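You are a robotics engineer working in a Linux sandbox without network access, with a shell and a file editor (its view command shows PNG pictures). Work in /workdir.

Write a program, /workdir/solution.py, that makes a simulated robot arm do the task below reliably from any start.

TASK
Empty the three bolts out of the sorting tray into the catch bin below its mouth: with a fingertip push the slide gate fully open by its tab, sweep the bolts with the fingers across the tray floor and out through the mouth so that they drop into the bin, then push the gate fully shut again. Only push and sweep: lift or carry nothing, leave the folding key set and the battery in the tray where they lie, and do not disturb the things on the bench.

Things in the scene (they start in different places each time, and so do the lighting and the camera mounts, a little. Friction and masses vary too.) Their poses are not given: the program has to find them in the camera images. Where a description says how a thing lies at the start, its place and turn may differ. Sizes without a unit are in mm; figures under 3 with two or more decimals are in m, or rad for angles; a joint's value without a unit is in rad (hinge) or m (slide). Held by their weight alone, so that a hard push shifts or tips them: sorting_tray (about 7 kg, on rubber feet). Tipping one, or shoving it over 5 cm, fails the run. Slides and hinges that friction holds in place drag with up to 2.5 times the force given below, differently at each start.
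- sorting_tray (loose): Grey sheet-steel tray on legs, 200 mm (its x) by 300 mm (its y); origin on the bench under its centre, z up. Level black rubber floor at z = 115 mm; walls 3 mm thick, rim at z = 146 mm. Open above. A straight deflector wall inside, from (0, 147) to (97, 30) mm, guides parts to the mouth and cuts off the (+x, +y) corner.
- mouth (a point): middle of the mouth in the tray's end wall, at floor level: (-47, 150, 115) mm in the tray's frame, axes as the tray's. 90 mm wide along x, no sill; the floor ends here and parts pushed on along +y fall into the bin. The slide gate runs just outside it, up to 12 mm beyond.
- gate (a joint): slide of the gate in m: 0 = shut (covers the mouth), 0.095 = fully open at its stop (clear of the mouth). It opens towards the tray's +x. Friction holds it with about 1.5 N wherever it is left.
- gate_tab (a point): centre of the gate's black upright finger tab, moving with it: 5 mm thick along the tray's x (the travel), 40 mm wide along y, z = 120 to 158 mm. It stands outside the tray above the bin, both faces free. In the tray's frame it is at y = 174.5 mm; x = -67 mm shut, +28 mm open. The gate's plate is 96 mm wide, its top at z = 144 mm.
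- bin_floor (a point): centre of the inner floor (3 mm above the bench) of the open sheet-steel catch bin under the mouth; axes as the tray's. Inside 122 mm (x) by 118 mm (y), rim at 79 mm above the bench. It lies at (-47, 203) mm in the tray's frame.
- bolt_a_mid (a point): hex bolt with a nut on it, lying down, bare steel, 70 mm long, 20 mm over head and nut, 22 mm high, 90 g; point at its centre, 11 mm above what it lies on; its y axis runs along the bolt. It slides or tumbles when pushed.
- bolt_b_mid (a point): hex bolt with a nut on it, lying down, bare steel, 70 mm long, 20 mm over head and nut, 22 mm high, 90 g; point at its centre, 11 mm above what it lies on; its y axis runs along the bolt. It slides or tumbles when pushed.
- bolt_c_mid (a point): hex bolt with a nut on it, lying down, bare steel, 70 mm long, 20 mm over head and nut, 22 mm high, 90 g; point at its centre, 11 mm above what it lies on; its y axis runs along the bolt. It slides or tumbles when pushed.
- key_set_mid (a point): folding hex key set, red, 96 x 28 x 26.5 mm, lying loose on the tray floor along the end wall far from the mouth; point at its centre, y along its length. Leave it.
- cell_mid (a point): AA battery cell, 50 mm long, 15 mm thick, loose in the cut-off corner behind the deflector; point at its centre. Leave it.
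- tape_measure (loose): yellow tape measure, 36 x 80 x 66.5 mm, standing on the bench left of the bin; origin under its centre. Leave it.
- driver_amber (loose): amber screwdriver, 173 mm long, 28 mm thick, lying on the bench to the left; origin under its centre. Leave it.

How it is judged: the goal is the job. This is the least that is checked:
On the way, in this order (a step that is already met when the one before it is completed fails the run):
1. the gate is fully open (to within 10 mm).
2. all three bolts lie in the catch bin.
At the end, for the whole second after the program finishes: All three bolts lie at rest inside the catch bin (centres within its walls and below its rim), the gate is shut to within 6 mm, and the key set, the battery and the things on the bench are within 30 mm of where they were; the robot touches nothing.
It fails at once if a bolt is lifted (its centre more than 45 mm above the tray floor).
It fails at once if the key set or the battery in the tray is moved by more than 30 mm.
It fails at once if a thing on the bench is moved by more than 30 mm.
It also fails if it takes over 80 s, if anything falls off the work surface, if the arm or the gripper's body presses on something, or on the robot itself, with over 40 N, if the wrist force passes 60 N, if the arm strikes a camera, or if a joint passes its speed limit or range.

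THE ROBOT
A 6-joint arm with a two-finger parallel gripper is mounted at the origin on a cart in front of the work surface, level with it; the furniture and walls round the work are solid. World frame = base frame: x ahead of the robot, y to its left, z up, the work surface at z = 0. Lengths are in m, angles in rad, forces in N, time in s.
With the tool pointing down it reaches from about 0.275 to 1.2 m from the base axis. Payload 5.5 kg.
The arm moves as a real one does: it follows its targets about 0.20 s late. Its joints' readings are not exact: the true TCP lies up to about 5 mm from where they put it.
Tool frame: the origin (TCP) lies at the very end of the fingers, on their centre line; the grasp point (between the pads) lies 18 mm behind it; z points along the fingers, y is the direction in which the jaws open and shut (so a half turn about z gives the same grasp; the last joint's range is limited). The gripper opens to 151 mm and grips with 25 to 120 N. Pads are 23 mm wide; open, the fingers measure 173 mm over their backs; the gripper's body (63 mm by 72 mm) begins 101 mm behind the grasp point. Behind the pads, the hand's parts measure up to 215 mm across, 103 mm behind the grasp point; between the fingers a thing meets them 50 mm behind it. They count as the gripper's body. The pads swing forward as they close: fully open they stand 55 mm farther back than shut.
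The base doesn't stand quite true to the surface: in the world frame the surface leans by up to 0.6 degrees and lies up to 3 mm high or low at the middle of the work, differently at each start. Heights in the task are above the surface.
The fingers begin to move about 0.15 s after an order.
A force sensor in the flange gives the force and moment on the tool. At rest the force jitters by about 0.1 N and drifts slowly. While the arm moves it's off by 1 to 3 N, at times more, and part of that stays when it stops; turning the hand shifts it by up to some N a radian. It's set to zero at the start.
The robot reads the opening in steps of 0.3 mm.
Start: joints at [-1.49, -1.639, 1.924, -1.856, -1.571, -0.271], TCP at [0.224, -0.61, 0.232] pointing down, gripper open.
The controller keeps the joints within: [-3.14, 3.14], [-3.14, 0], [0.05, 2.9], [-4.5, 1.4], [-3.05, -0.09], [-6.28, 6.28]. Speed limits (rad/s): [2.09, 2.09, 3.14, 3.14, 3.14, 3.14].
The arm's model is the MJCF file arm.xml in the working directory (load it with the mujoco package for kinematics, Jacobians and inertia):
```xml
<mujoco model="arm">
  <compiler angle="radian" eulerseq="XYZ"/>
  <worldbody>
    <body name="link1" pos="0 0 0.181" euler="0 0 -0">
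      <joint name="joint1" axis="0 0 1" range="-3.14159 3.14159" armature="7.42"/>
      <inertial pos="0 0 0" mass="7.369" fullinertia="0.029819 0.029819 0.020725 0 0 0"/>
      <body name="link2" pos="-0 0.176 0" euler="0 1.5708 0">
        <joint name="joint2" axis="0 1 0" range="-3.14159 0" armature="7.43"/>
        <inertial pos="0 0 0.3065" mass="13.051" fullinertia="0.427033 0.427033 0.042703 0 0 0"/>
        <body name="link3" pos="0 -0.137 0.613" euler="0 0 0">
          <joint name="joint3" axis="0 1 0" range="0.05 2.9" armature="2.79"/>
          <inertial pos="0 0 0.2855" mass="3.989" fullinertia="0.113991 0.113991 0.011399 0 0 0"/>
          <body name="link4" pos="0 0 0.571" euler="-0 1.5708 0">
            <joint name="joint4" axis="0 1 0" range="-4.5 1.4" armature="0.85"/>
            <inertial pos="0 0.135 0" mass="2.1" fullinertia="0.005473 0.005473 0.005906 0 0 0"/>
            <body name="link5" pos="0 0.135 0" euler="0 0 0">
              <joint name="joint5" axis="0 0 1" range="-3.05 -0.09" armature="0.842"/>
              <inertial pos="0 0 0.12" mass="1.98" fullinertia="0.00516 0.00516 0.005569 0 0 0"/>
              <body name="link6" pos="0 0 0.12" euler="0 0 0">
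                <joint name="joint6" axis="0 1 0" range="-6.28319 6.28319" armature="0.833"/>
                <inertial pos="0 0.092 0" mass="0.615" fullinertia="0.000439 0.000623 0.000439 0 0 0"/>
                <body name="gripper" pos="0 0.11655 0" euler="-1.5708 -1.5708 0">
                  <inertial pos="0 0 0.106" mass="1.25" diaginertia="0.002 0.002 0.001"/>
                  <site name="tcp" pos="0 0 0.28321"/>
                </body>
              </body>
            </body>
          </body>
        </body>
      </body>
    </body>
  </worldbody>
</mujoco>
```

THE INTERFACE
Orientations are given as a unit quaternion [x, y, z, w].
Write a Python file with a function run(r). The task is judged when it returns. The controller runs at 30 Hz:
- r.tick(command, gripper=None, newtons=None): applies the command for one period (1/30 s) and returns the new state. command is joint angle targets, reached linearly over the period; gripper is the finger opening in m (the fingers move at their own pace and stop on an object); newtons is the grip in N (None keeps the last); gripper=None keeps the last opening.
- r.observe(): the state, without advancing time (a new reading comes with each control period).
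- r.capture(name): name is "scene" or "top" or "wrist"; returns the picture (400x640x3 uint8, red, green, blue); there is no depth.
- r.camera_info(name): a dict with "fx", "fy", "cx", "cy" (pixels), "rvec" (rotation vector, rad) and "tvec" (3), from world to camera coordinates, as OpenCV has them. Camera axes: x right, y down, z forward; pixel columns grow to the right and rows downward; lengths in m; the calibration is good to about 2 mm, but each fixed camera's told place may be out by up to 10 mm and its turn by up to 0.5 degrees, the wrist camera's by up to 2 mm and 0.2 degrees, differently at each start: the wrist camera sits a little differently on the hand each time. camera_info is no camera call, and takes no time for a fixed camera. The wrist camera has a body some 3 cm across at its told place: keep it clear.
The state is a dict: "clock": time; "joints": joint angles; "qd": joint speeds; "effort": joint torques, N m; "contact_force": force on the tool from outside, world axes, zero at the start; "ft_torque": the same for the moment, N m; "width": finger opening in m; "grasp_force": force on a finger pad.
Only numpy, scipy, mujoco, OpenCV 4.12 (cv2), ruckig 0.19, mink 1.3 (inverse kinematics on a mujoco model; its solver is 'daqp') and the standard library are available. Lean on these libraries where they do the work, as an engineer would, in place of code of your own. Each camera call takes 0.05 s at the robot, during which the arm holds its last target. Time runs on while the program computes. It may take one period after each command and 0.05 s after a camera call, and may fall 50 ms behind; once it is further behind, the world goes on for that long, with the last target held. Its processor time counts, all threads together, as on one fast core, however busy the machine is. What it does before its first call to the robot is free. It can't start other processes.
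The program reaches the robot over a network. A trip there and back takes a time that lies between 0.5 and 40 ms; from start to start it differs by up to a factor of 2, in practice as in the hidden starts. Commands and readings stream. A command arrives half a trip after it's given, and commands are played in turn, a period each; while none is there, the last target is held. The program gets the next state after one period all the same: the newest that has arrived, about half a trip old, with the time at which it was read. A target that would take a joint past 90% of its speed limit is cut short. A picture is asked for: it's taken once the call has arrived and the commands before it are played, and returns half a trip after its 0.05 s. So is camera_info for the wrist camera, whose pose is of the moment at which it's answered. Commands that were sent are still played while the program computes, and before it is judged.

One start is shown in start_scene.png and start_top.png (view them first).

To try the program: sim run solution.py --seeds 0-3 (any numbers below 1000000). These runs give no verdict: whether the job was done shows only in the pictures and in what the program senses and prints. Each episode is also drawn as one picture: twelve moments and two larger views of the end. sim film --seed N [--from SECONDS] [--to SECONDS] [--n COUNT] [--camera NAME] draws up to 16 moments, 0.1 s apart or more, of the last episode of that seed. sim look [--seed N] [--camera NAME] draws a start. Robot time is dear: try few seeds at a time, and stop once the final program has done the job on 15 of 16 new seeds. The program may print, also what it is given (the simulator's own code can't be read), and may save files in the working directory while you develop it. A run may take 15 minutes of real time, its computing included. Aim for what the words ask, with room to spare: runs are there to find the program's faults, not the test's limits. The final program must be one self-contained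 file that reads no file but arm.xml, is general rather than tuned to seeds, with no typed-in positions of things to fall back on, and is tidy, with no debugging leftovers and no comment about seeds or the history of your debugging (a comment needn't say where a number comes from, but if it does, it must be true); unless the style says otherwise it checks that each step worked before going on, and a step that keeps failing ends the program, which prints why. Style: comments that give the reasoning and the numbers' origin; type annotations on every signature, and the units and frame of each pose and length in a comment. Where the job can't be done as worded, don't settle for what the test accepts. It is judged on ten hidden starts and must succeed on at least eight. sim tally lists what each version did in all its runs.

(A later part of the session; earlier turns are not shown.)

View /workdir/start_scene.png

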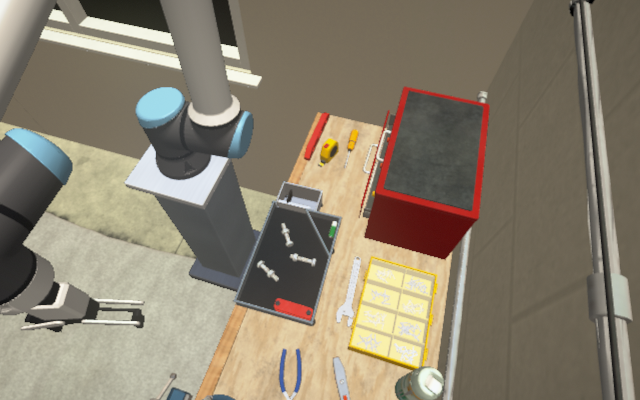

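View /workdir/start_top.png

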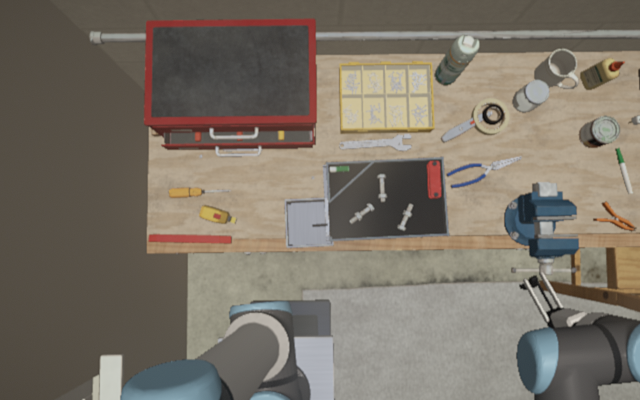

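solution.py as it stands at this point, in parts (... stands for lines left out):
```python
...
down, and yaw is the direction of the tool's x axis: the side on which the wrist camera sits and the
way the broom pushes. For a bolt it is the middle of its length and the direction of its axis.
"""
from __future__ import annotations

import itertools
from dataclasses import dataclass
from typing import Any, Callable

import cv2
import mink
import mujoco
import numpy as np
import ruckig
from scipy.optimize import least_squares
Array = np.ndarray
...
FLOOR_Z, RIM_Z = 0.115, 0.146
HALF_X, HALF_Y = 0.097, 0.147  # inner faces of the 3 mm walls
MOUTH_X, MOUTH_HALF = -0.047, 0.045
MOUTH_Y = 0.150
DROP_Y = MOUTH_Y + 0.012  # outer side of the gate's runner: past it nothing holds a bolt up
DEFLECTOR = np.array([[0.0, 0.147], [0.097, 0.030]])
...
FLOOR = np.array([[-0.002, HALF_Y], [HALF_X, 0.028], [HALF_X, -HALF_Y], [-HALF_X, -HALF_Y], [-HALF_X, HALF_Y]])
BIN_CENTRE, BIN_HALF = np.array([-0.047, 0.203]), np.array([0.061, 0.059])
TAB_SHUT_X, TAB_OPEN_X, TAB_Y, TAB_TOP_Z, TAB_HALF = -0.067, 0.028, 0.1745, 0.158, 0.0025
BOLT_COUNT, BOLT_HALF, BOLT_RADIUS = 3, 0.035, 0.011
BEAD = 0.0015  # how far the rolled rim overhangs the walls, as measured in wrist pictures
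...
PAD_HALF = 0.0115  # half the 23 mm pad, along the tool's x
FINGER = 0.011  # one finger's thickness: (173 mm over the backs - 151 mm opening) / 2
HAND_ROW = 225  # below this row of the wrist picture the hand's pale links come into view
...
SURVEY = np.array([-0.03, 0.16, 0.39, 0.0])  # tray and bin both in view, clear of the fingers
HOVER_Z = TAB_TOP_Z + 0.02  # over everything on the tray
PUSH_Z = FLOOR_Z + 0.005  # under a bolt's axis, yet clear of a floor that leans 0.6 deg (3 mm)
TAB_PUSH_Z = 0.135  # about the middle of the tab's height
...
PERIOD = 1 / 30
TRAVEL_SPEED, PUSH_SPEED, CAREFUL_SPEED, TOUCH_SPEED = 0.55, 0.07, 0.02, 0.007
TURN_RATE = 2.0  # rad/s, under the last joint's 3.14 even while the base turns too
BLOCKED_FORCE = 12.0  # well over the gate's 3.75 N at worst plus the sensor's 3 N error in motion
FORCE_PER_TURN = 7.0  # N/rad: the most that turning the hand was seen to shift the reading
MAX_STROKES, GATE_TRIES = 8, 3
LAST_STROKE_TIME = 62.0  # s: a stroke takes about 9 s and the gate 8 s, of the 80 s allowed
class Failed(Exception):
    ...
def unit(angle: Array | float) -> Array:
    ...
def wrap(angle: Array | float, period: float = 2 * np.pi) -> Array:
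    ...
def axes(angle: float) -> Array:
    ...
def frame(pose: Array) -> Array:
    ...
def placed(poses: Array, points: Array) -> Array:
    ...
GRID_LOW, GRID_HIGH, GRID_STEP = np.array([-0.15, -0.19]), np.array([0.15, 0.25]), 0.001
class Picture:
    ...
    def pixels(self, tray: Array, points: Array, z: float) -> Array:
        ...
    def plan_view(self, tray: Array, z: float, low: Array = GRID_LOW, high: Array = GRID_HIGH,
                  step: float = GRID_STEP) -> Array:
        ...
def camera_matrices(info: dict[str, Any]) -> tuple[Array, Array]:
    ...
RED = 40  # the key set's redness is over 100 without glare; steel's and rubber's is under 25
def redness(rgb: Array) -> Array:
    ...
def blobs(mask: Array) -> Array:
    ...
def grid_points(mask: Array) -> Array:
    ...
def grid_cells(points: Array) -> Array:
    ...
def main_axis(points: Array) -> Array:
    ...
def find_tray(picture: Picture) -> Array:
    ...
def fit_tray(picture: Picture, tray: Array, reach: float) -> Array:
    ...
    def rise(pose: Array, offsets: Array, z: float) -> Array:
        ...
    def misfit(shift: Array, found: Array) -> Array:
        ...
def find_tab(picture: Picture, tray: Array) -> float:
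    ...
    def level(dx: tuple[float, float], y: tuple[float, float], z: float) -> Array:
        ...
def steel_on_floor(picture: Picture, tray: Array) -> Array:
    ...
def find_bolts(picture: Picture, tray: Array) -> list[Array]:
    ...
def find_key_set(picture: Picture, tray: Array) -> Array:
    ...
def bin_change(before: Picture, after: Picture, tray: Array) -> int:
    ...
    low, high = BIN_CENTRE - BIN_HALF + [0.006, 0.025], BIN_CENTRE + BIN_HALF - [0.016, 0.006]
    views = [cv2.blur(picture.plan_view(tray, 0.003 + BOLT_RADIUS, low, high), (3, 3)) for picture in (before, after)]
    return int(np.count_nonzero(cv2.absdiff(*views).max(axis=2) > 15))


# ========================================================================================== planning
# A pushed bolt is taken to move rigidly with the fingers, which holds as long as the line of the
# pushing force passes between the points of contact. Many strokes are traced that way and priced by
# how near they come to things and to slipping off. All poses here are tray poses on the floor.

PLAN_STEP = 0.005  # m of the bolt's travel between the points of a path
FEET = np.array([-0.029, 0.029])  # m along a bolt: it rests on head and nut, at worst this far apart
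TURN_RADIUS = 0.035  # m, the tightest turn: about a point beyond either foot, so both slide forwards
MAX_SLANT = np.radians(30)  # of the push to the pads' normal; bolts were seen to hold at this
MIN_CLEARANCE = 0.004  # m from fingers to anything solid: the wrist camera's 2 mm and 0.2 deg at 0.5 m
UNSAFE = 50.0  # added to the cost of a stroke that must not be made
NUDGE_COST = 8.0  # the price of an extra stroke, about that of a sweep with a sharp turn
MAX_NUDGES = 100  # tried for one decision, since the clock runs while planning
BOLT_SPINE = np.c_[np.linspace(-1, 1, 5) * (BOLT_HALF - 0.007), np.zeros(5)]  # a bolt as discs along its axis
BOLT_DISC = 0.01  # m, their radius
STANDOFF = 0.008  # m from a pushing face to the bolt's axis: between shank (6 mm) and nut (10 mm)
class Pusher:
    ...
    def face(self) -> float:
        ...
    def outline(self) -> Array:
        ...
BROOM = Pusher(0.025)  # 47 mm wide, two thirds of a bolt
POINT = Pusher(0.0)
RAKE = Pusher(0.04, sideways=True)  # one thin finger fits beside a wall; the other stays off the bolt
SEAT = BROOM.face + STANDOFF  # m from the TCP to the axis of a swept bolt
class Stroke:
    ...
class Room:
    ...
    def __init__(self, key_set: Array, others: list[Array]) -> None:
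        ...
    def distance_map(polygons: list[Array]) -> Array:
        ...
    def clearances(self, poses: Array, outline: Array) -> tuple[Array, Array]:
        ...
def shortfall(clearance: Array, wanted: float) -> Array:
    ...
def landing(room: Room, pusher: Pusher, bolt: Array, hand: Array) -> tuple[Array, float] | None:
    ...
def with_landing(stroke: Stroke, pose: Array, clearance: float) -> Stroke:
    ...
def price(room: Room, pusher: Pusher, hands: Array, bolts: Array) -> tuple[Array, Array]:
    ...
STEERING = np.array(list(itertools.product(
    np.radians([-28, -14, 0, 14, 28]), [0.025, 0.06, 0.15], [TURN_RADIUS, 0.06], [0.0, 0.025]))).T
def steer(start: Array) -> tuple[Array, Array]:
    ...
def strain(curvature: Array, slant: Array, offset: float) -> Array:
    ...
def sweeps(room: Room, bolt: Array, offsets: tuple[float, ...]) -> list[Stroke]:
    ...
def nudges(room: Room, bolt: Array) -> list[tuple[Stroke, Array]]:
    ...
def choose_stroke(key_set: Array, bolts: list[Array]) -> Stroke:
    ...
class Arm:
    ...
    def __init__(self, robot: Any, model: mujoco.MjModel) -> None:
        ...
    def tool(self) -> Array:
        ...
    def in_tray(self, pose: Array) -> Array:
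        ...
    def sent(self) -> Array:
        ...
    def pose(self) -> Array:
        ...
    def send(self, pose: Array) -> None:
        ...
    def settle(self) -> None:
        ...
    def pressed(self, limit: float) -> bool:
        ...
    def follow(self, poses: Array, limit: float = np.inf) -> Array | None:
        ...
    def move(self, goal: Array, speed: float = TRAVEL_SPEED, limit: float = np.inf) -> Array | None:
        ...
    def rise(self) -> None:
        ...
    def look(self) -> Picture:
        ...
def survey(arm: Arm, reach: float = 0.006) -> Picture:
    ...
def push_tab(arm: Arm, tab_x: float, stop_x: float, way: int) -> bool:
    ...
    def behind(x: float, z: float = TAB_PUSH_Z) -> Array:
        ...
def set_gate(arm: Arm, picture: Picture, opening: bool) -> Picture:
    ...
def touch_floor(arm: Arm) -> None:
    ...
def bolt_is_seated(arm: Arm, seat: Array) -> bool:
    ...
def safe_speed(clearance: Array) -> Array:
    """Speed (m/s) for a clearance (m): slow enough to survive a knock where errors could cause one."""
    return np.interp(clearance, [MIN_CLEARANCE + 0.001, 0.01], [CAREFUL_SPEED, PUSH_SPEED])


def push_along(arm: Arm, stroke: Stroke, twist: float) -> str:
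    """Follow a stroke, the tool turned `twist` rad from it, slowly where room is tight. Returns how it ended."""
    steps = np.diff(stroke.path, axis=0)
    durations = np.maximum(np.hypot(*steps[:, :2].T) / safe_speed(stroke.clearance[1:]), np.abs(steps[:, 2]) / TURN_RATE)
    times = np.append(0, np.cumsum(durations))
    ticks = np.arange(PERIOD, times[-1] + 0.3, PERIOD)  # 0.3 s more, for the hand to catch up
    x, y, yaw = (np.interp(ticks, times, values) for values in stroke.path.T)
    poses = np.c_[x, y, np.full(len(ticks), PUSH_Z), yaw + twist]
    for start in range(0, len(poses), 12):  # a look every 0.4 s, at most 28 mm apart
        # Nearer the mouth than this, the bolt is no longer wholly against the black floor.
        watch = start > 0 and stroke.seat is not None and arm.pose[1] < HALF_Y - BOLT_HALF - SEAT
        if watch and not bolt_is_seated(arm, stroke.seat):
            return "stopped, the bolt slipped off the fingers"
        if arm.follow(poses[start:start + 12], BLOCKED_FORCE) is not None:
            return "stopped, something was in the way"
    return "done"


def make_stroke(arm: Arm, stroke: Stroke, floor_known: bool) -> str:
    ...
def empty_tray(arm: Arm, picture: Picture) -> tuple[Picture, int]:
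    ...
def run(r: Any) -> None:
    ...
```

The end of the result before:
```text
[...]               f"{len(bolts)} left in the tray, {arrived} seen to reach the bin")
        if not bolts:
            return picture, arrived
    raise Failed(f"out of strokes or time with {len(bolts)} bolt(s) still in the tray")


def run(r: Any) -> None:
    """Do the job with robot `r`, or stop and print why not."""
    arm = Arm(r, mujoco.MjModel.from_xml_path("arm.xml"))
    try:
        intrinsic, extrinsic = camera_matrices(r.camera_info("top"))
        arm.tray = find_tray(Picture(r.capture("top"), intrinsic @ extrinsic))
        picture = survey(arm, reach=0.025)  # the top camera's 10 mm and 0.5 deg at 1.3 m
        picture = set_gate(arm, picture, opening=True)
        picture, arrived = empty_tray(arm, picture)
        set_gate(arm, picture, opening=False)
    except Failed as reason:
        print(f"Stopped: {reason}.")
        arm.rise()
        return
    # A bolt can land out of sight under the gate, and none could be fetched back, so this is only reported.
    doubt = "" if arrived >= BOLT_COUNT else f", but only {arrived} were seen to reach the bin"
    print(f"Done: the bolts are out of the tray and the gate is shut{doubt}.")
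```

```bash
cd /workdir; python3 - <<'E'
s=open('solution.py').read()
def rep(a,b):
    global s
    assert s.count(a)==1,(s.count(a),a); s=s.replace(a,b)
rep("import Any, Callable","import Any")
rep("slow enough to survive a knock where errors could cause one","slowest where errors could use it all up and cause a knock")
rep('''    steps = np.diff(stroke.path, axis=0)
    durations = np.maximum(np.hypot(*steps[:, :2].T) / safe_speed(stroke.clearance[1:]), np''','''    steps, speeds = np.diff(stroke.path, axis=0), safe_speed(stroke.clearance[1:])
    durations = np.maximum(np.hypot(*steps[:, :2].T) / speeds, np''')
rep('''# pushing force passes between the points of contact. Many strokes are traced that way and priced by
# how near they come to things and to slipping off. All poses here are tray poses on the floor.''','''# pushing force passes between the points of contact. Many strokes are traced that way and priced by
# how near they come to things and to slipping off. The weights are set by judgement, so that a straight
# sweep costs 2 to 4 and a few mm too little room about as much. All poses here are tray poses on the floor.''')
open('solution.py','w').write(s)
E
sed -n 325,520p solution.py; sim run solution.py --seeds 200-203
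```

```text
NUDGE_COST = 8.0  # the price of an extra stroke, about that of a sweep with a sharp turn
MAX_NUDGES = 100  # tried for one decision, since the clock runs while planning
BOLT_SPINE = np.c_[np.linspace(-1, 1, 5) * (BOLT_HALF - 0.007), np.zeros(5)]  # a bolt as discs along its axis
BOLT_DISC = 0.01  # m, their radius
STANDOFF = 0.008  # m from a pushing face to the bolt's axis: between shank (6 mm) and nut (10 mm)


@dataclass(frozen=True)
class Pusher:
    """A way of pushing with the fingers. Lengths (m) are from the TCP, "ahead" being the way of the push."""
    gap: float  # opening of the fingers
    sideways: bool = False  # pushing along the tool's y, with one finger's inner face; else along its x

    @property
    def face(self) -> float:
        """How far ahead the pushing face is."""
        return -self.gap / 2 if self.sideways else PAD_HALF

    @property
    def outline(self) -> Array:
        """Points (ahead, left) round the fingertips."""
        points = np.array(list(itertools.product([-PAD_HALF, PAD_HALF],
                                                 np.linspace(-1, 1, 4) * (self.gap / 2 + FINGER))))
        return points[:, ::-1] if self.sideways else points


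BROOM = Pusher(0.025)  # 47 mm wide, two thirds of a bolt
POINT = Pusher(0.0)
RAKE = Pusher(0.04, sideways=True)  # one thin finger fits beside a wall; the other stays off the bolt
SEAT = BROOM.face + STANDOFF  # m from the TCP to the axis of a swept bolt


@dataclass
class Stroke:
    """One push: down at the path's first pose, then along it."""
    cost: float
    pusher: Pusher
    path: Array  # (n, 3) poses of the TCP, with the way of the push as their yaw
    clearance: Array  # (n,) m from hand or bolt to the nearest thing that would not give way
    seat: Array | None = None  # for a sweep, the bolt's middle (ahead, left) of the TCP, m


class Room:
    """Maps of the signed distance (m) to what is in one bolt's way."""

    def __init__(self, key_set: Array, others: list[Array]) -> None:
        left, right = MOUTH_X - MOUTH_HALF, MOUTH_X + MOUTH_HALF
        chute = np.array([[left, HALF_Y], [left, GRID_HIGH[1]], [right, GRID_HIGH[1]], [right, HALF_Y]])
        box = np.array([[-1, -1], [1, -1], [1, 1], [-1, 1]]) * [BOLT_HALF, BOLT_DISC]
        self.solid = np.minimum(-self.distance_map([FLOOR, chute]), self.distance_map([key_set]))
        self.bolts = self.distance_map([placed(bolt, box) for bolt in others])

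    @staticmethod
    def distance_map(polygons: list[Array]) -> Array:
        """Distance from each grid cell to the polygons, negative inside them."""
        outside = np.ones(grid_cells(GRID_HIGH)[::-1] + 1, np.uint8)
        for polygon in polygons:
            cv2.fillPoly(outside, [grid_cells(polygon)], 0)
        away, within = (cv2.distanceTransform(m, cv2.DIST_L2, cv2.DIST_MASK_5) for m in (outside, 1 - outside))
        return np.clip((away - within - np.sign(away - within) / 2) * GRID_STEP, -1, 1)

    def clearances(self, poses: Array, outline: Array) -> tuple[Array, Array]:
        """Least distance of an outline, placed at each pose, to solid things and to other bolts."""
        columns, rows = np.moveaxis(grid_cells(placed(poses, outline)), -1, 0)
        return self.solid[rows, columns].min(axis=-1), self.bolts[rows, columns].min(axis=-1)


def shortfall(clearance: Array, wanted: float) -> Array:
    """By how many mm a clearance (m) falls short."""
    return np.maximum(wanted - clearance, 0) * 1000


def landing(room: Room, pusher: Pusher, bolt: Array, hand: Array) -> tuple[Array, float] | None:
    """Pose at which to come down behind `hand`, the pose in contact, and its clearance; None if too tight."""
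    along, across = np.abs(unit(hand[2] - bolt[2]))
    standing = (bolt[:2] - hand[:2]) @ unit(hand[2]) - pusher.face - along * BOLT_HALF - across * BOLT_RADIUS
    spaces = np.array([0.008, 0.006, MIN_CLEARANCE])  # between the fingers and the bolt to be pushed
    poses = hand - np.outer(spaces - standing, [*unit(hand[2]), 0])
    solid, bolts = room.clearances(poses, pusher.outline)
    clearance = np.minimum.reduce([spaces, solid - BEAD, bolts])
    best = int(clearance.argmax())
    return (poses[best], float(clearance[best])) if clearance[best] >= MIN_CLEARANCE else None


def with_landing(stroke: Stroke, pose: Array, clearance: float) -> Stroke:
    """A stroke that starts in contact, with its landing put in front."""
    return Stroke(stroke.cost + float(0.5 * shortfall(clearance, 0.008)), stroke.pusher,
                  np.vstack([pose, stroke.path]), np.append(clearance, stroke.clearance), stroke.seat)


def price(room: Room, pusher: Pusher, hands: Array, bolts: Array) -> tuple[Array, Array]:
    """Cost (m,) and clearance (m, n) of m paths of hand and bolt, each (m, n, 3)."""
    hand_solid, hand_bolts = room.clearances(hands, pusher.outline)
    hand_solid = hand_solid - BEAD
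    bolt_solid, bolt_bolts = (c - BOLT_DISC for c in room.clearances(bolts, BOLT_SPINE))
    hand, others = hand_solid.min(axis=1), np.minimum(hand_bolts, bolt_bolts).min(axis=1)
    bolt = bolt_solid.min(axis=1)
    # A bolt may graze a wall, or stay as near one as it was; the fingers must not. Brushing another
    # bolt does no harm, but where that one goes is not foreseen.
    squeezed = bolt < np.minimum(bolt_solid[:, 0], 0) - 0.001
    cost = (0.5 * shortfall(hand, 0.01) + 0.6 * shortfall(bolt, 0.008) + 0.8 * shortfall(others, 0.005)
            + UNSAFE * ((hand < MIN_CLEARANCE) | squeezed))
    return cost, np.minimum(hand_solid, bolt_solid + MIN_CLEARANCE)


# Ways of steering, in every combination: the broom's set angle to the way it goes, how far ahead it
# aims at the mouth's centre line (m), its turning radius (m), and a straight lead-in (m).
STEERING = np.array(list(itertools.product(
    np.radians([-28, -14, 0, 14, 28]), [0.025, 0.06, 0.15], [TURN_RADIUS, 0.06], [0.0, 0.025]))).T


def steer(start: Array) -> tuple[Array, Array]:
    """Tracks (m, n, 3) of a bolt's middle and the broom's yaw, and the push's slant (m, n), per steering."""
    bias, aim, radius, lead = STEERING
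    middle, yaw = np.tile(start[:2], (len(bias), 1)), np.full(len(bias), start[2])
    track, slants = [], []
    for step in range(100):  # 0.5 m, longer than any useful sweep
        going, steering = middle[:, 1] < DROP_Y + SEAT, step * PLAN_STEP >= lead
        wanted = np.arctan2(np.clip(MOUTH_Y - 0.01 - middle[:, 1], 0.025, aim), MOUTH_X - middle[:, 0])
        turn = np.clip(0.5 * (wanted + bias - yaw), -PLAN_STEP / radius, PLAN_STEP / radius) * (going & steering)
        most = MAX_SLANT * (1 - 0.7 * np.abs(turn) * TURN_RADIUS / PLAN_STEP)  # a turning bolt bears less slant
        slant = np.clip(wanted - yaw, -most, most) * (going & steering)
        track.append(np.c_[middle, yaw])
        slants.append(slant)
        if not going.any():
            break
        middle, yaw = middle + PLAN_STEP * unit(yaw + turn / 2 + slant) * going[:, None], yaw + turn
    return np.stack(track, axis=1), np.stack(slants, axis=1)


def strain(curvature: Array, slant: Array, offset: float) -> Array:
    """Cost of one step for how near it brings a bolt, seated `offset` m to the left, to leaving the broom."""
    # The push must balance the friction at the two feet, each of which opposes that foot's own sliding.
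    sliding = np.arctan2(np.sin(slant)[..., None], np.cos(slant)[..., None] - curvature[..., None] * FEET)
    ahead, left = np.cos(sliding).sum(axis=-1), np.sin(sliding).sum(axis=-1)
    meets_broom = offset + (np.cos(sliding) @ FEET - STANDOFF * left) / ahead
    tipping = meets_broom / (BROOM.gap / 2 + FINGER)  # past 1 the bolt turns about a finger's edge
    skidding = left / ahead  # past the pads' friction, taken as 1, it slides along them
    return 0.8 * tipping ** 2 + 4 * tipping ** 6 + 0.6 * skidding ** 2 + 2e-4 * curvature ** 2


def sweeps(room: Room, bolt: Array, offsets: tuple[float, ...]) -> list[Stroke]:
    """The best sweep to the mouth from each side of a bolt, for each offset (m) of it along the broom."""
    strokes = []
    for side, offset in itertools.product((0, np.pi), offsets):
        yaw, seat = np.pi / 2 + wrap(bolt[2] + side), np.array([SEAT, offset])
        down = landing(room, BROOM, bolt, np.array([*(bolt[:2] - axes(yaw) @ seat), yaw]))
        if down is None or abs(yaw - np.pi / 2) > np.radians(135):  # or a U-turn, past the last joint's range
            continue
        track, slants = steer(np.array([*bolt[:2], yaw]))
        hands = np.dstack([placed(track, -seat[None])[:, :, 0], track[..., 2]])
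        cost, clearance = price(room, BROOM, hands, track + [0, 0, np.pi / 2])
        curvature, moving = np.diff(track[..., 2], axis=1) / PLAN_STEP, track[:, :-1, 1] < DROP_Y + SEAT
        cost += (moving * (0.06 + strain(curvature, slants[:, :-1], offset))).sum(axis=1)
        cost += UNSAFE * (track[:, -1, 1] < DROP_Y)
        best = int(cost.argmin())
        end = int(moving[best].sum()) + 1
        strokes.append(with_landing(Stroke(cost[best], BROOM, hands[best, :end], clearance[best, :end], seat), *down))
    return strokes


def nudges(room: Room, bolt: Array) -> list[tuple[Stroke, Array]]:
    """Short pushes that shift or turn a bolt, each with the pose in which it should leave it."""
    # (pusher, way of the push to the bolt's axis, bolt's middle beyond the face and left of it, slants, extra cost)
    contacts = [(pusher, side, STANDOFF, left, (-0.35, 0.0, 0.35), 0.0) for pusher in (POINT, RAKE)
                for side in (-np.pi / 2, np.pi / 2) for left in (-0.025, 0.0, 0.025)]
    # End on is the last resort, for a bolt that lies along a wall, since the bolt may swing away.
    contacts += [(POINT, end, BOLT_HALF, left, (0.0,), 15.0) for end in (0.0, np.pi) for left in (-0.007, 0.0, 0.007)]
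    results = []
    for pusher, side, beyond, left, slants, extra in contacts:
        yaw, seat = bolt[2] + side, np.array([pusher.face + beyond, left])
        down = landing(room, pusher, bolt, np.array([*(bolt[:2] - axes(yaw) @ seat), yaw]))
        if down is None:
            continue
        # Pushed near one end, the bolt pivots about its far foot, and the hand turns with it.
        curvature = np.sign(left) / FEET[1] if abs(left) > PAD_HALF else 0.0
        for slant, steps in itertools.product(slants, (3, 6)):
            yaws = yaw + curvature * PLAN_STEP * np.arange(steps + 1)
            travel = np.cumsum(PLAN_STEP * unit((yaws[1:] + yaws[:-1]) / 2 + slant), axis=0)
            track = np.c_[bolt[:2] + np.vstack([[0, 0], travel]), yaws]
            hands, bolts = np.c_[placed(track, -seat[None])[:, 0], yaws], track - [0, 0, side]
            cost, clearance = price(room, pusher, hands[None], bolts[None])
            stroke = Stroke(cost[0] + extra + NUDGE_COST + 2 * abs(slant), pusher, hands, clearance[0])
            results.append((with_landing(stroke, *down), bolts[-1]))
    return results


def choose_stroke(key_set: Array, bolts: list[Array]) -> Stroke:
    """The cheapest sweep of any bolt, or a nudge if that and the sweep it makes possible come cheaper."""
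    rooms = [Room(key_set, bolts[:i] + bolts[i + 1:]) for i in range(len(bolts))]
    options = [(stroke.cost, stroke) for room, bolt in zip(rooms, bolts)
               for stroke in sweeps(room, bolt, (-0.008, 0.0, 0.008)) if stroke.cost < UNSAFE]
    best_cost, best = min(options, key=lambda option: option[0], default=(np.inf, None))
    candidates = [(stroke, room, outcome) for room, bolt in zip(rooms, bolts) if best_cost > 2 * NUDGE_COST
                  for stroke, outcome in nudges(room, bolt)]
    for stroke, room, outcome in sorted(candidates, key=lambda candidate: candidate[0].cost)[:MAX_NUDGES]:
seed 200: ran (58.15 s, 1.27 s of it while the program computed)
  peaks (forces smoothed over 0.04 s; joint_speed as a share of its limit): {'wrist_N': 19.83, 'joint_speed': 0.74}
  printed:
      9.3 s  gate open: stop felt, tab seen +1.0 mm short of it
     18.7 s  nudge done: 3 left in the tray, 0 seen to reach the bin
     26.7 s  sweep done: 2 left in the tray, 1 seen to reach the bin
     38.8 s  sweep done: 1 left in the tray, 2 seen to reach the bin
     49.0 s  sweep done: 0 left in the tray, 3 seen to reach the bin
     56.9 s  gate shut: stop felt, tab seen -1.0 mm short of it
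    Done: the bolts are out of the tray and the gate is shut.
seed 201: ran (48.31 s, 0.33 s of it while the program computed)
  peaks (forces smoothed over 0.04 s; joint_speed as a share of its limit): {'wrist_N': 16.28, 'joint_speed': 0.65}
  printed:
      9.4 s  gate open: stop felt, tab seen +0.5 mm short of it
     20.4 s  sweep done: 2 left in the tray, 1 seen to reach the bin
     29.6 s  sweep done: 1 left in the tray, 2 seen to reach the bin
     39.4 s  sweep done: 0 left in the tray, 3 seen to reach the bin
     47.0 s  gate shut: stop felt, tab seen -1.0 mm short of it
    Done: the bolts are out of the tray and the gate is shut.
seed 202: ran (52.23 s, 0.36 s of it while the program computed)
  peaks (forces smoothed over 0.04 s; joint_speed as a share of its limit): {'wrist_N': 17.93, 'joint_speed': 0.7}
  printed:
      9.8 s  gate open: stop felt, tab seen +1.0 mm short of it
     20.9 s  sweep done: 2 left in the tray, 1 seen to reach the bin
     31.2 s  sweep done: 1 left in the tray, 2 seen to reach the bin
     43.4 s  sweep done: 0 left in the tray, 3 seen to reach the bin
     50.9 s  gate shut: stop felt, tab seen -0.5 mm short of it
    Done: the bolts are out of the tray and the gate is shut.
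seed 203: ran (48.02 s, 0.27 s of it while the program computed)
  peaks (forces smoothed over 0.04 s; joint_speed as a share of its limit): {'wrist_N': 16.36, 'joint_speed': 0.7}
  printed:
      9.5 s  gate open: stop felt, tab seen +0.5 mm short of it
     19.4 s  sweep done: 2 left in the tray, 1 seen to reach the bin
     29.4 s  sweep done: 1 left in the tray, 2 seen to reach the bin
     39.0 s  sweep done: 0 left in the tray, 3 seen to reach the bin
     46.7 s  gate shut: stop felt, tab seen -0.5 mm short of it
    Done: the bolts are out of the tray and the gate is shut.
seed 200 drawn, picture: /workdir/pics/film_16_200.png
seed 201 drawn, picture: /workdir/pics/film_16_201.png
seed 202 drawn, picture: /workdir/pics/film_16_202.png
seed 203 drawn, picture: /workdir/pics/film_16_203.png
4 run
```

```bash
cd /workdir; sim run solution.py --seeds 204-209 | grep -v drawn
```

```text
seed 204: ran (49.82 s, 0.25 s of it while the program computed)
  peaks (forces smoothed over 0.04 s; joint_speed as a share of its limit): {'wrist_N': 17.75, 'joint_speed': 0.73}
  printed:
      9.7 s  gate open: stop felt, tab seen -0.5 mm short of it
     20.0 s  sweep done: 2 left in the tray, 1 seen to reach the bin
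     30.4 s  sweep done: 1 left in the tray, 2 seen to reach the bin
     41.0 s  sweep done: 0 left in the tray, 3 seen to reach the bin
     48.5 s  gate shut: stop felt, tab seen -0.5 mm short of it
    Done: the bolts are out of the tray and the gate is shut.
seed 205: ran (47.63 s, 0.23 s of it while the program computed)
  peaks (forces smoothed over 0.04 s; joint_speed as a share of its limit): {'wrist_N': 18.21, 'joint_speed': 0.79}
  printed:
      9.3 s  gate open: stop felt, tab seen -0.0 mm short of it
     19.5 s  sweep done: 2 left in the tray, 1 seen to reach the bin
     28.9 s  sweep done: 1 left in the tray, 2 seen to reach the bin
     38.5 s  sweep done: 0 left in the tray, 3 seen to reach the bin
     46.3 s  gate shut: stop felt, tab seen -0.5 mm short of it
    Done: the bolts are out of the tray and the gate is shut.
seed 206: ran (54.93 s, 1.08 s of it while the program computed)
  peaks (forces smoothed over 0.04 s; joint_speed as a share of its limit): {'wrist_N': 16.55, 'joint_speed': 0.68}
  printed:
      9.3 s  gate open: stop felt, tab seen +1.5 mm short of it
     18.2 s  nudge done: 3 left in the tray, 0 seen to reach the bin
     26.5 s  sweep done: 2 left in the tray, 0 seen to reach the bin
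     35.3 s  sweep done: 1 left in the tray, 1 seen to reach the bin
     45.7 s  sweep done: 0 left in the tray, 2 seen to reach the bin
     53.6 s  gate shut: stop felt, tab seen -1.0 mm short of it
    Done: the bolts are out of the tray and the gate is shut, but only 2 were seen to reach the bin.
seed 207: ran (47.53 s, 0.32 s of it while the program computed)
  peaks (forces smoothed over 0.04 s; joint_speed as a share of its limit): {'wrist_N': 17.43, 'joint_speed': 0.71}
  printed:
      9.2 s  gate open: stop felt, tab seen -0.0 mm short of it
     18.8 s  sweep done: 2 left in the tray, 1 seen to reach the bin
     28.3 s  sweep done: 1 left in the tray, 2 seen to reach the bin
     38.2 s  sweep done: 0 left in the tray, 3 seen to reach the bin
     46.2 s  gate shut: stop felt, tab seen -0.0 mm short of it
    Done: the bolts are out of the tray and the gate is shut.
seed 208: ran (47.17 s, 0.32 s of it while the program computed)
  peaks (forces smoothed over 0.04 s; joint_speed as a share of its limit): {'wrist_N': 16.48, 'joint_speed': 0.69}
  printed:
      9.3 s  gate open: stop felt, tab seen -0.0 mm short of it
     19.6 s  sweep done: 2 left in the tray, 1 seen to reach the bin
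     28.7 s  sweep done: 1 left in the tray, 2 seen to reach the bin
     38.0 s  sweep done: 0 left in the tray, 3 seen to reach the bin
     45.9 s  gate shut: stop felt, tab seen -0.5 mm short of it
    Done: the bolts are out of the tray and the gate is shut.
seed 209: ran (47.58 s, 0.05 s of it while the program computed)
  peaks (forces smoothed over 0.04 s; joint_speed as a share of its limit): {'wrist_N': 17.98, 'joint_speed': 0.74}
  printed:
      9.6 s  gate open: stop felt, tab seen -0.0 mm short of it
     19.9 s  sweep done: 2 left in the tray, 1 seen to reach the bin
     28.8 s  sweep done: 1 left in the tray, 2 seen to reach the bin
     38.5 s  sweep done: 0 left in the tray, 3 seen to reach the bin
     46.3 s  gate shut: stop felt, tab seen -0.5 mm short of it
    Done: the bolts are out of the tray and the gate is shut.
6 run
```

```bash
cd /workdir; sim film --seed 206 --from 22.6 --to 26.5 --n 16 --camera wrist; cat > dev/ends.py <<'E'
import sys,glob,cv2,numpy as np
T=[]
for s in eval(sys.argv[1]):
    im=cv2.imread(sorted(glob.glob(f'pics/film_*_{s}.png'))[-1])[675:915,0:600].copy(); cv2.putText(im,str(s),(100,30),0,.9,(0,0,255),2); T.append(im)
cv2.imwrite('m.png',np.vstack([np.hstack(T[i:i+2]) for i in range(0,len(T),2)]))
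E
python3 dev/ends.py "range(200,210)"
```

View /workdir/m.png

```text
picture: /workdir/pics/part_1_206.png
```

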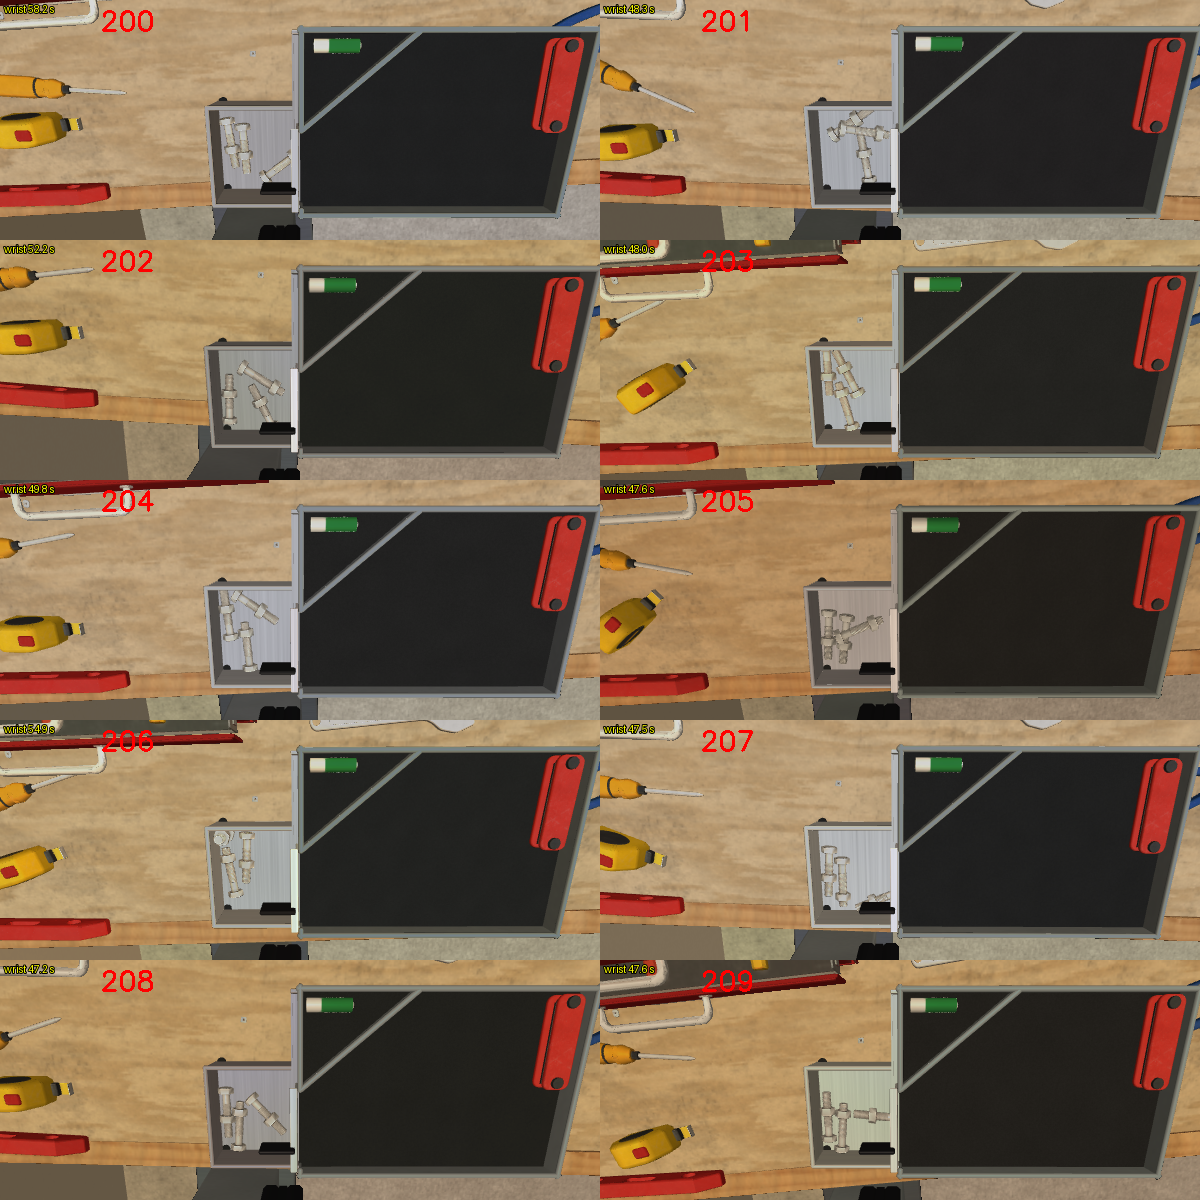

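View /workdir/pics/part_1_206.png

```bash
cd /workdir; sim run solution.py --seeds 210-215 | grep -v drawn; python3 dev/ends.py "range(210,216)"
```

View /workdir/m.png

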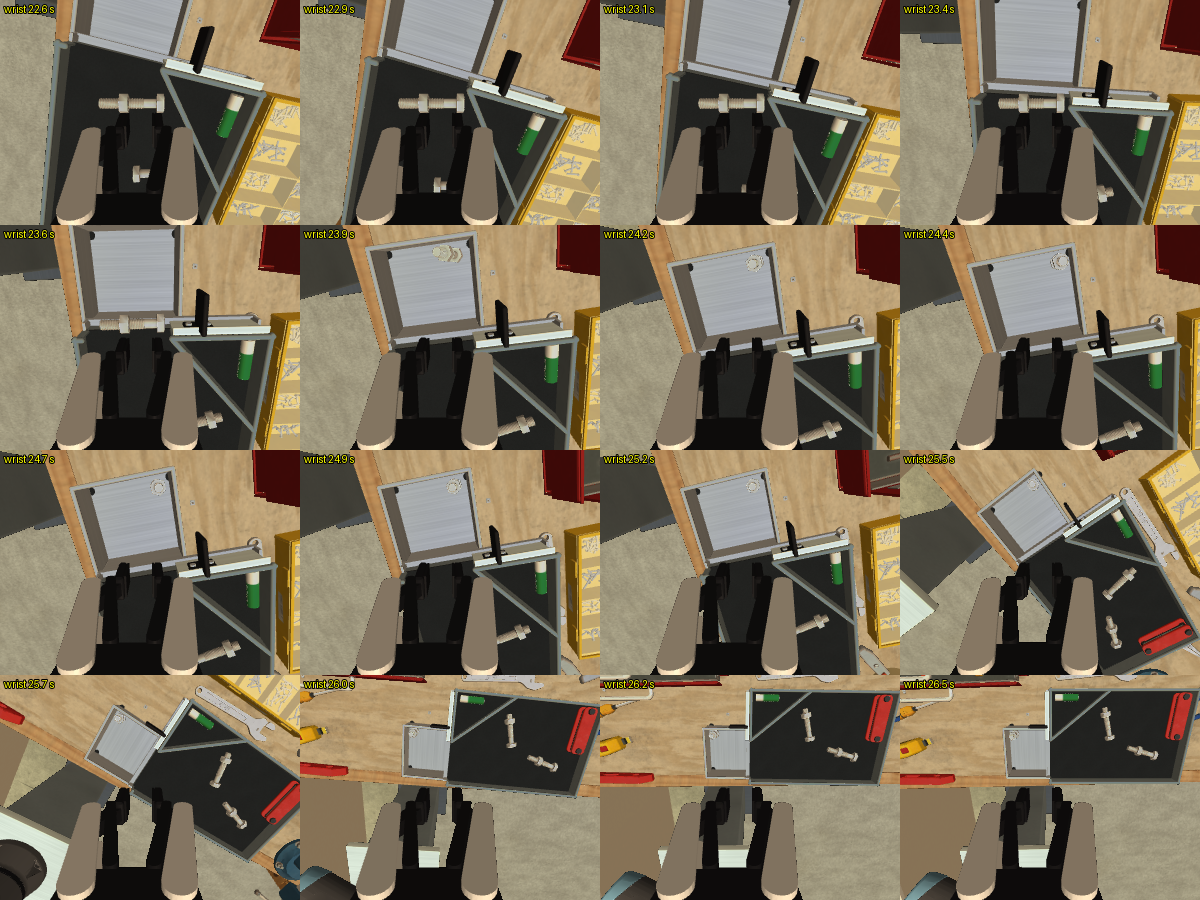

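```text
seed 210: ran (54.19 s, 0.57 s of it while the program computed)
  peaks (forces smoothed over 0.04 s; joint_speed as a share of its limit): {'wrist_N': 18.73, 'joint_speed': 0.75}
  printed:
      9.7 s  gate open: stop felt, tab seen -0.0 mm short of it
     20.4 s  sweep done: 2 left in the tray, 1 seen to reach the bin
     29.5 s  sweep done: 1 left in the tray, 2 seen to reach the bin
     36.2 s  nudge done: 1 left in the tray, 2 seen to reach the bin
     45.2 s  sweep done: 0 left in the tray, 3 seen to reach the bin
     52.9 s  gate shut: stop felt, tab seen -0.5 mm short of it
    Done: the bolts are out of the tray and the gate is shut.
seed 211: ran (48.93 s, 0.17 s of it while the program computed)
  peaks (forces smoothed over 0.04 s; joint_speed as a share of its limit): {'wrist_N': 17.19, 'joint_speed': 0.71}
  printed:
      9.3 s  gate open: stop felt, tab seen +0.5 mm short of it
     21.1 s  sweep done: 2 left in the tray, 1 seen to reach the bin
     30.8 s  sweep done: 1 left in the tray, 2 seen to reach the bin
     39.8 s  sweep done: 0 left in the tray, 3 seen to reach the bin
     47.6 s  gate shut: stop felt, tab seen -1.5 mm short of it
    Done: the bolts are out of the tray and the gate is shut.
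seed 212: ran (46.56 s, 0.14 s of it while the program computed)
  peaks (forces smoothed over 0.04 s; joint_speed as a share of its limit): {'wrist_N': 17.1, 'joint_speed': 0.76}
  printed:
      9.8 s  gate open: stop felt, tab seen +1.0 mm short of it
     19.4 s  sweep done: 2 left in the tray, 1 seen to reach the bin
     28.6 s  sweep done: 1 left in the tray, 2 seen to reach the bin
     38.0 s  sweep done: 0 left in the tray, 3 seen to reach the bin
     45.3 s  gate shut: stop felt, tab seen -1.5 mm short of it
    Done: the bolts are out of the tray and the gate is shut.
seed 213: ran (46.88 s, 0.14 s of it while the program computed)
  peaks (forces smoothed over 0.04 s; joint_speed as a share of its limit): {'wrist_N': 17.19, 'joint_speed': 0.79}
  printed:
      9.4 s  gate open: stop felt, tab seen +0.5 mm short of it
     20.0 s  sweep done: 2 left in the tray, 1 seen to reach the bin
     29.0 s  sweep done: 1 left in the tray, 2 seen to reach the bin
     37.8 s  sweep done: 0 left in the tray, 3 seen to reach the bin
     45.6 s  gate shut: stop felt, tab seen -1.5 mm short of it
    Done: the bolts are out of the tray and the gate is shut.
seed 214: ran (55.73 s, 1.14 s of it while the program computed)
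  peaks (forces smoothed over 0.04 s; joint_speed as a share of its limit): {'wrist_N': 17.3, 'joint_speed': 0.74}
  printed:
      9.4 s  gate open: stop felt, tab seen +0.5 mm short of it
     18.8 s  nudge done: 3 left in the tray, 0 seen to reach the bin
     27.5 s  sweep done: 2 left in the tray, 1 seen to reach the bin
     36.6 s  sweep done: 1 left in the tray, 2 seen to reach the bin
     46.7 s  sweep done: 0 left in the tray, 3 seen to reach the bin
     54.4 s  gate shut: stop felt, tab seen -0.5 mm short of it
    Done: the bolts are out of the tray and the gate is shut.
seed 215: ran (48.93 s, 0.23 s of it while the program computed)
  peaks (forces smoothed over 0.04 s; joint_speed as a share of its limit): {'wrist_N': 15.38, 'joint_speed': 0.72}
  printed:
      9.6 s  gate open: stop felt, tab seen -0.0 mm short of it
     19.5 s  sweep done: 2 left in the tray, 1 seen to reach the bin
     28.9 s  sweep done: 1 left in the tray, 2 seen to reach the bin
     40.0 s  sweep done: 0 left in the tray, 3 seen to reach the bin
     47.6 s  gate shut: stop felt, tab seen -0.5 mm short of it
    Done: the bolts are out of the tray and the gate is shut.
6 run
```

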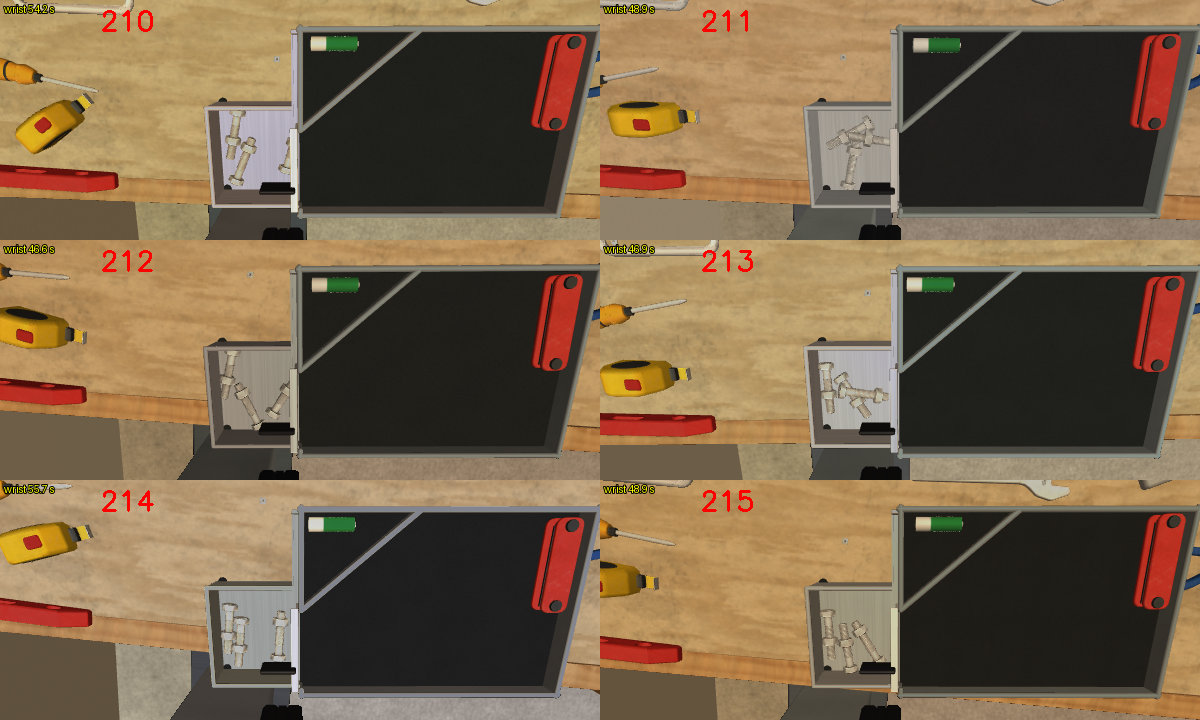

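```bash
cd /workdir; sim tally | tail -15; rm -rf m.png m0.png m1.png data dev __pycache__; awk 'length>120' solution.py | wc -l; grep -n -i "seed\|debug\|open(" solution.py; ls
```

```text
version 1, dev/probe0.py: 1 runs, on seeds 0; peak wrist force 0 N, highest fall 0 mm
version 2, dev/probe1.py: 2 runs, on seeds 0,6; peak wrist force 1 N, highest fall 0 mm
version 3, dev/go.py: 1 runs, on seeds 0; peak wrist force 19 N, highest fall 84 mm
version 4, dev/go.py: 4 runs, on seeds 6,112,118,128; peak wrist force 17 N, highest fall 111 mm
version 5, dev/go.py: 4 runs, on seeds 6,118,128,134; peak wrist force 19 N, highest fall 120 mm
version 6, solution.py as it stands: 16 runs, on seeds 200-215; peak wrist force 20 N, highest fall 111 mm
0
arm.xml
pics
solution.py
start_scene.png
start_top.png
```

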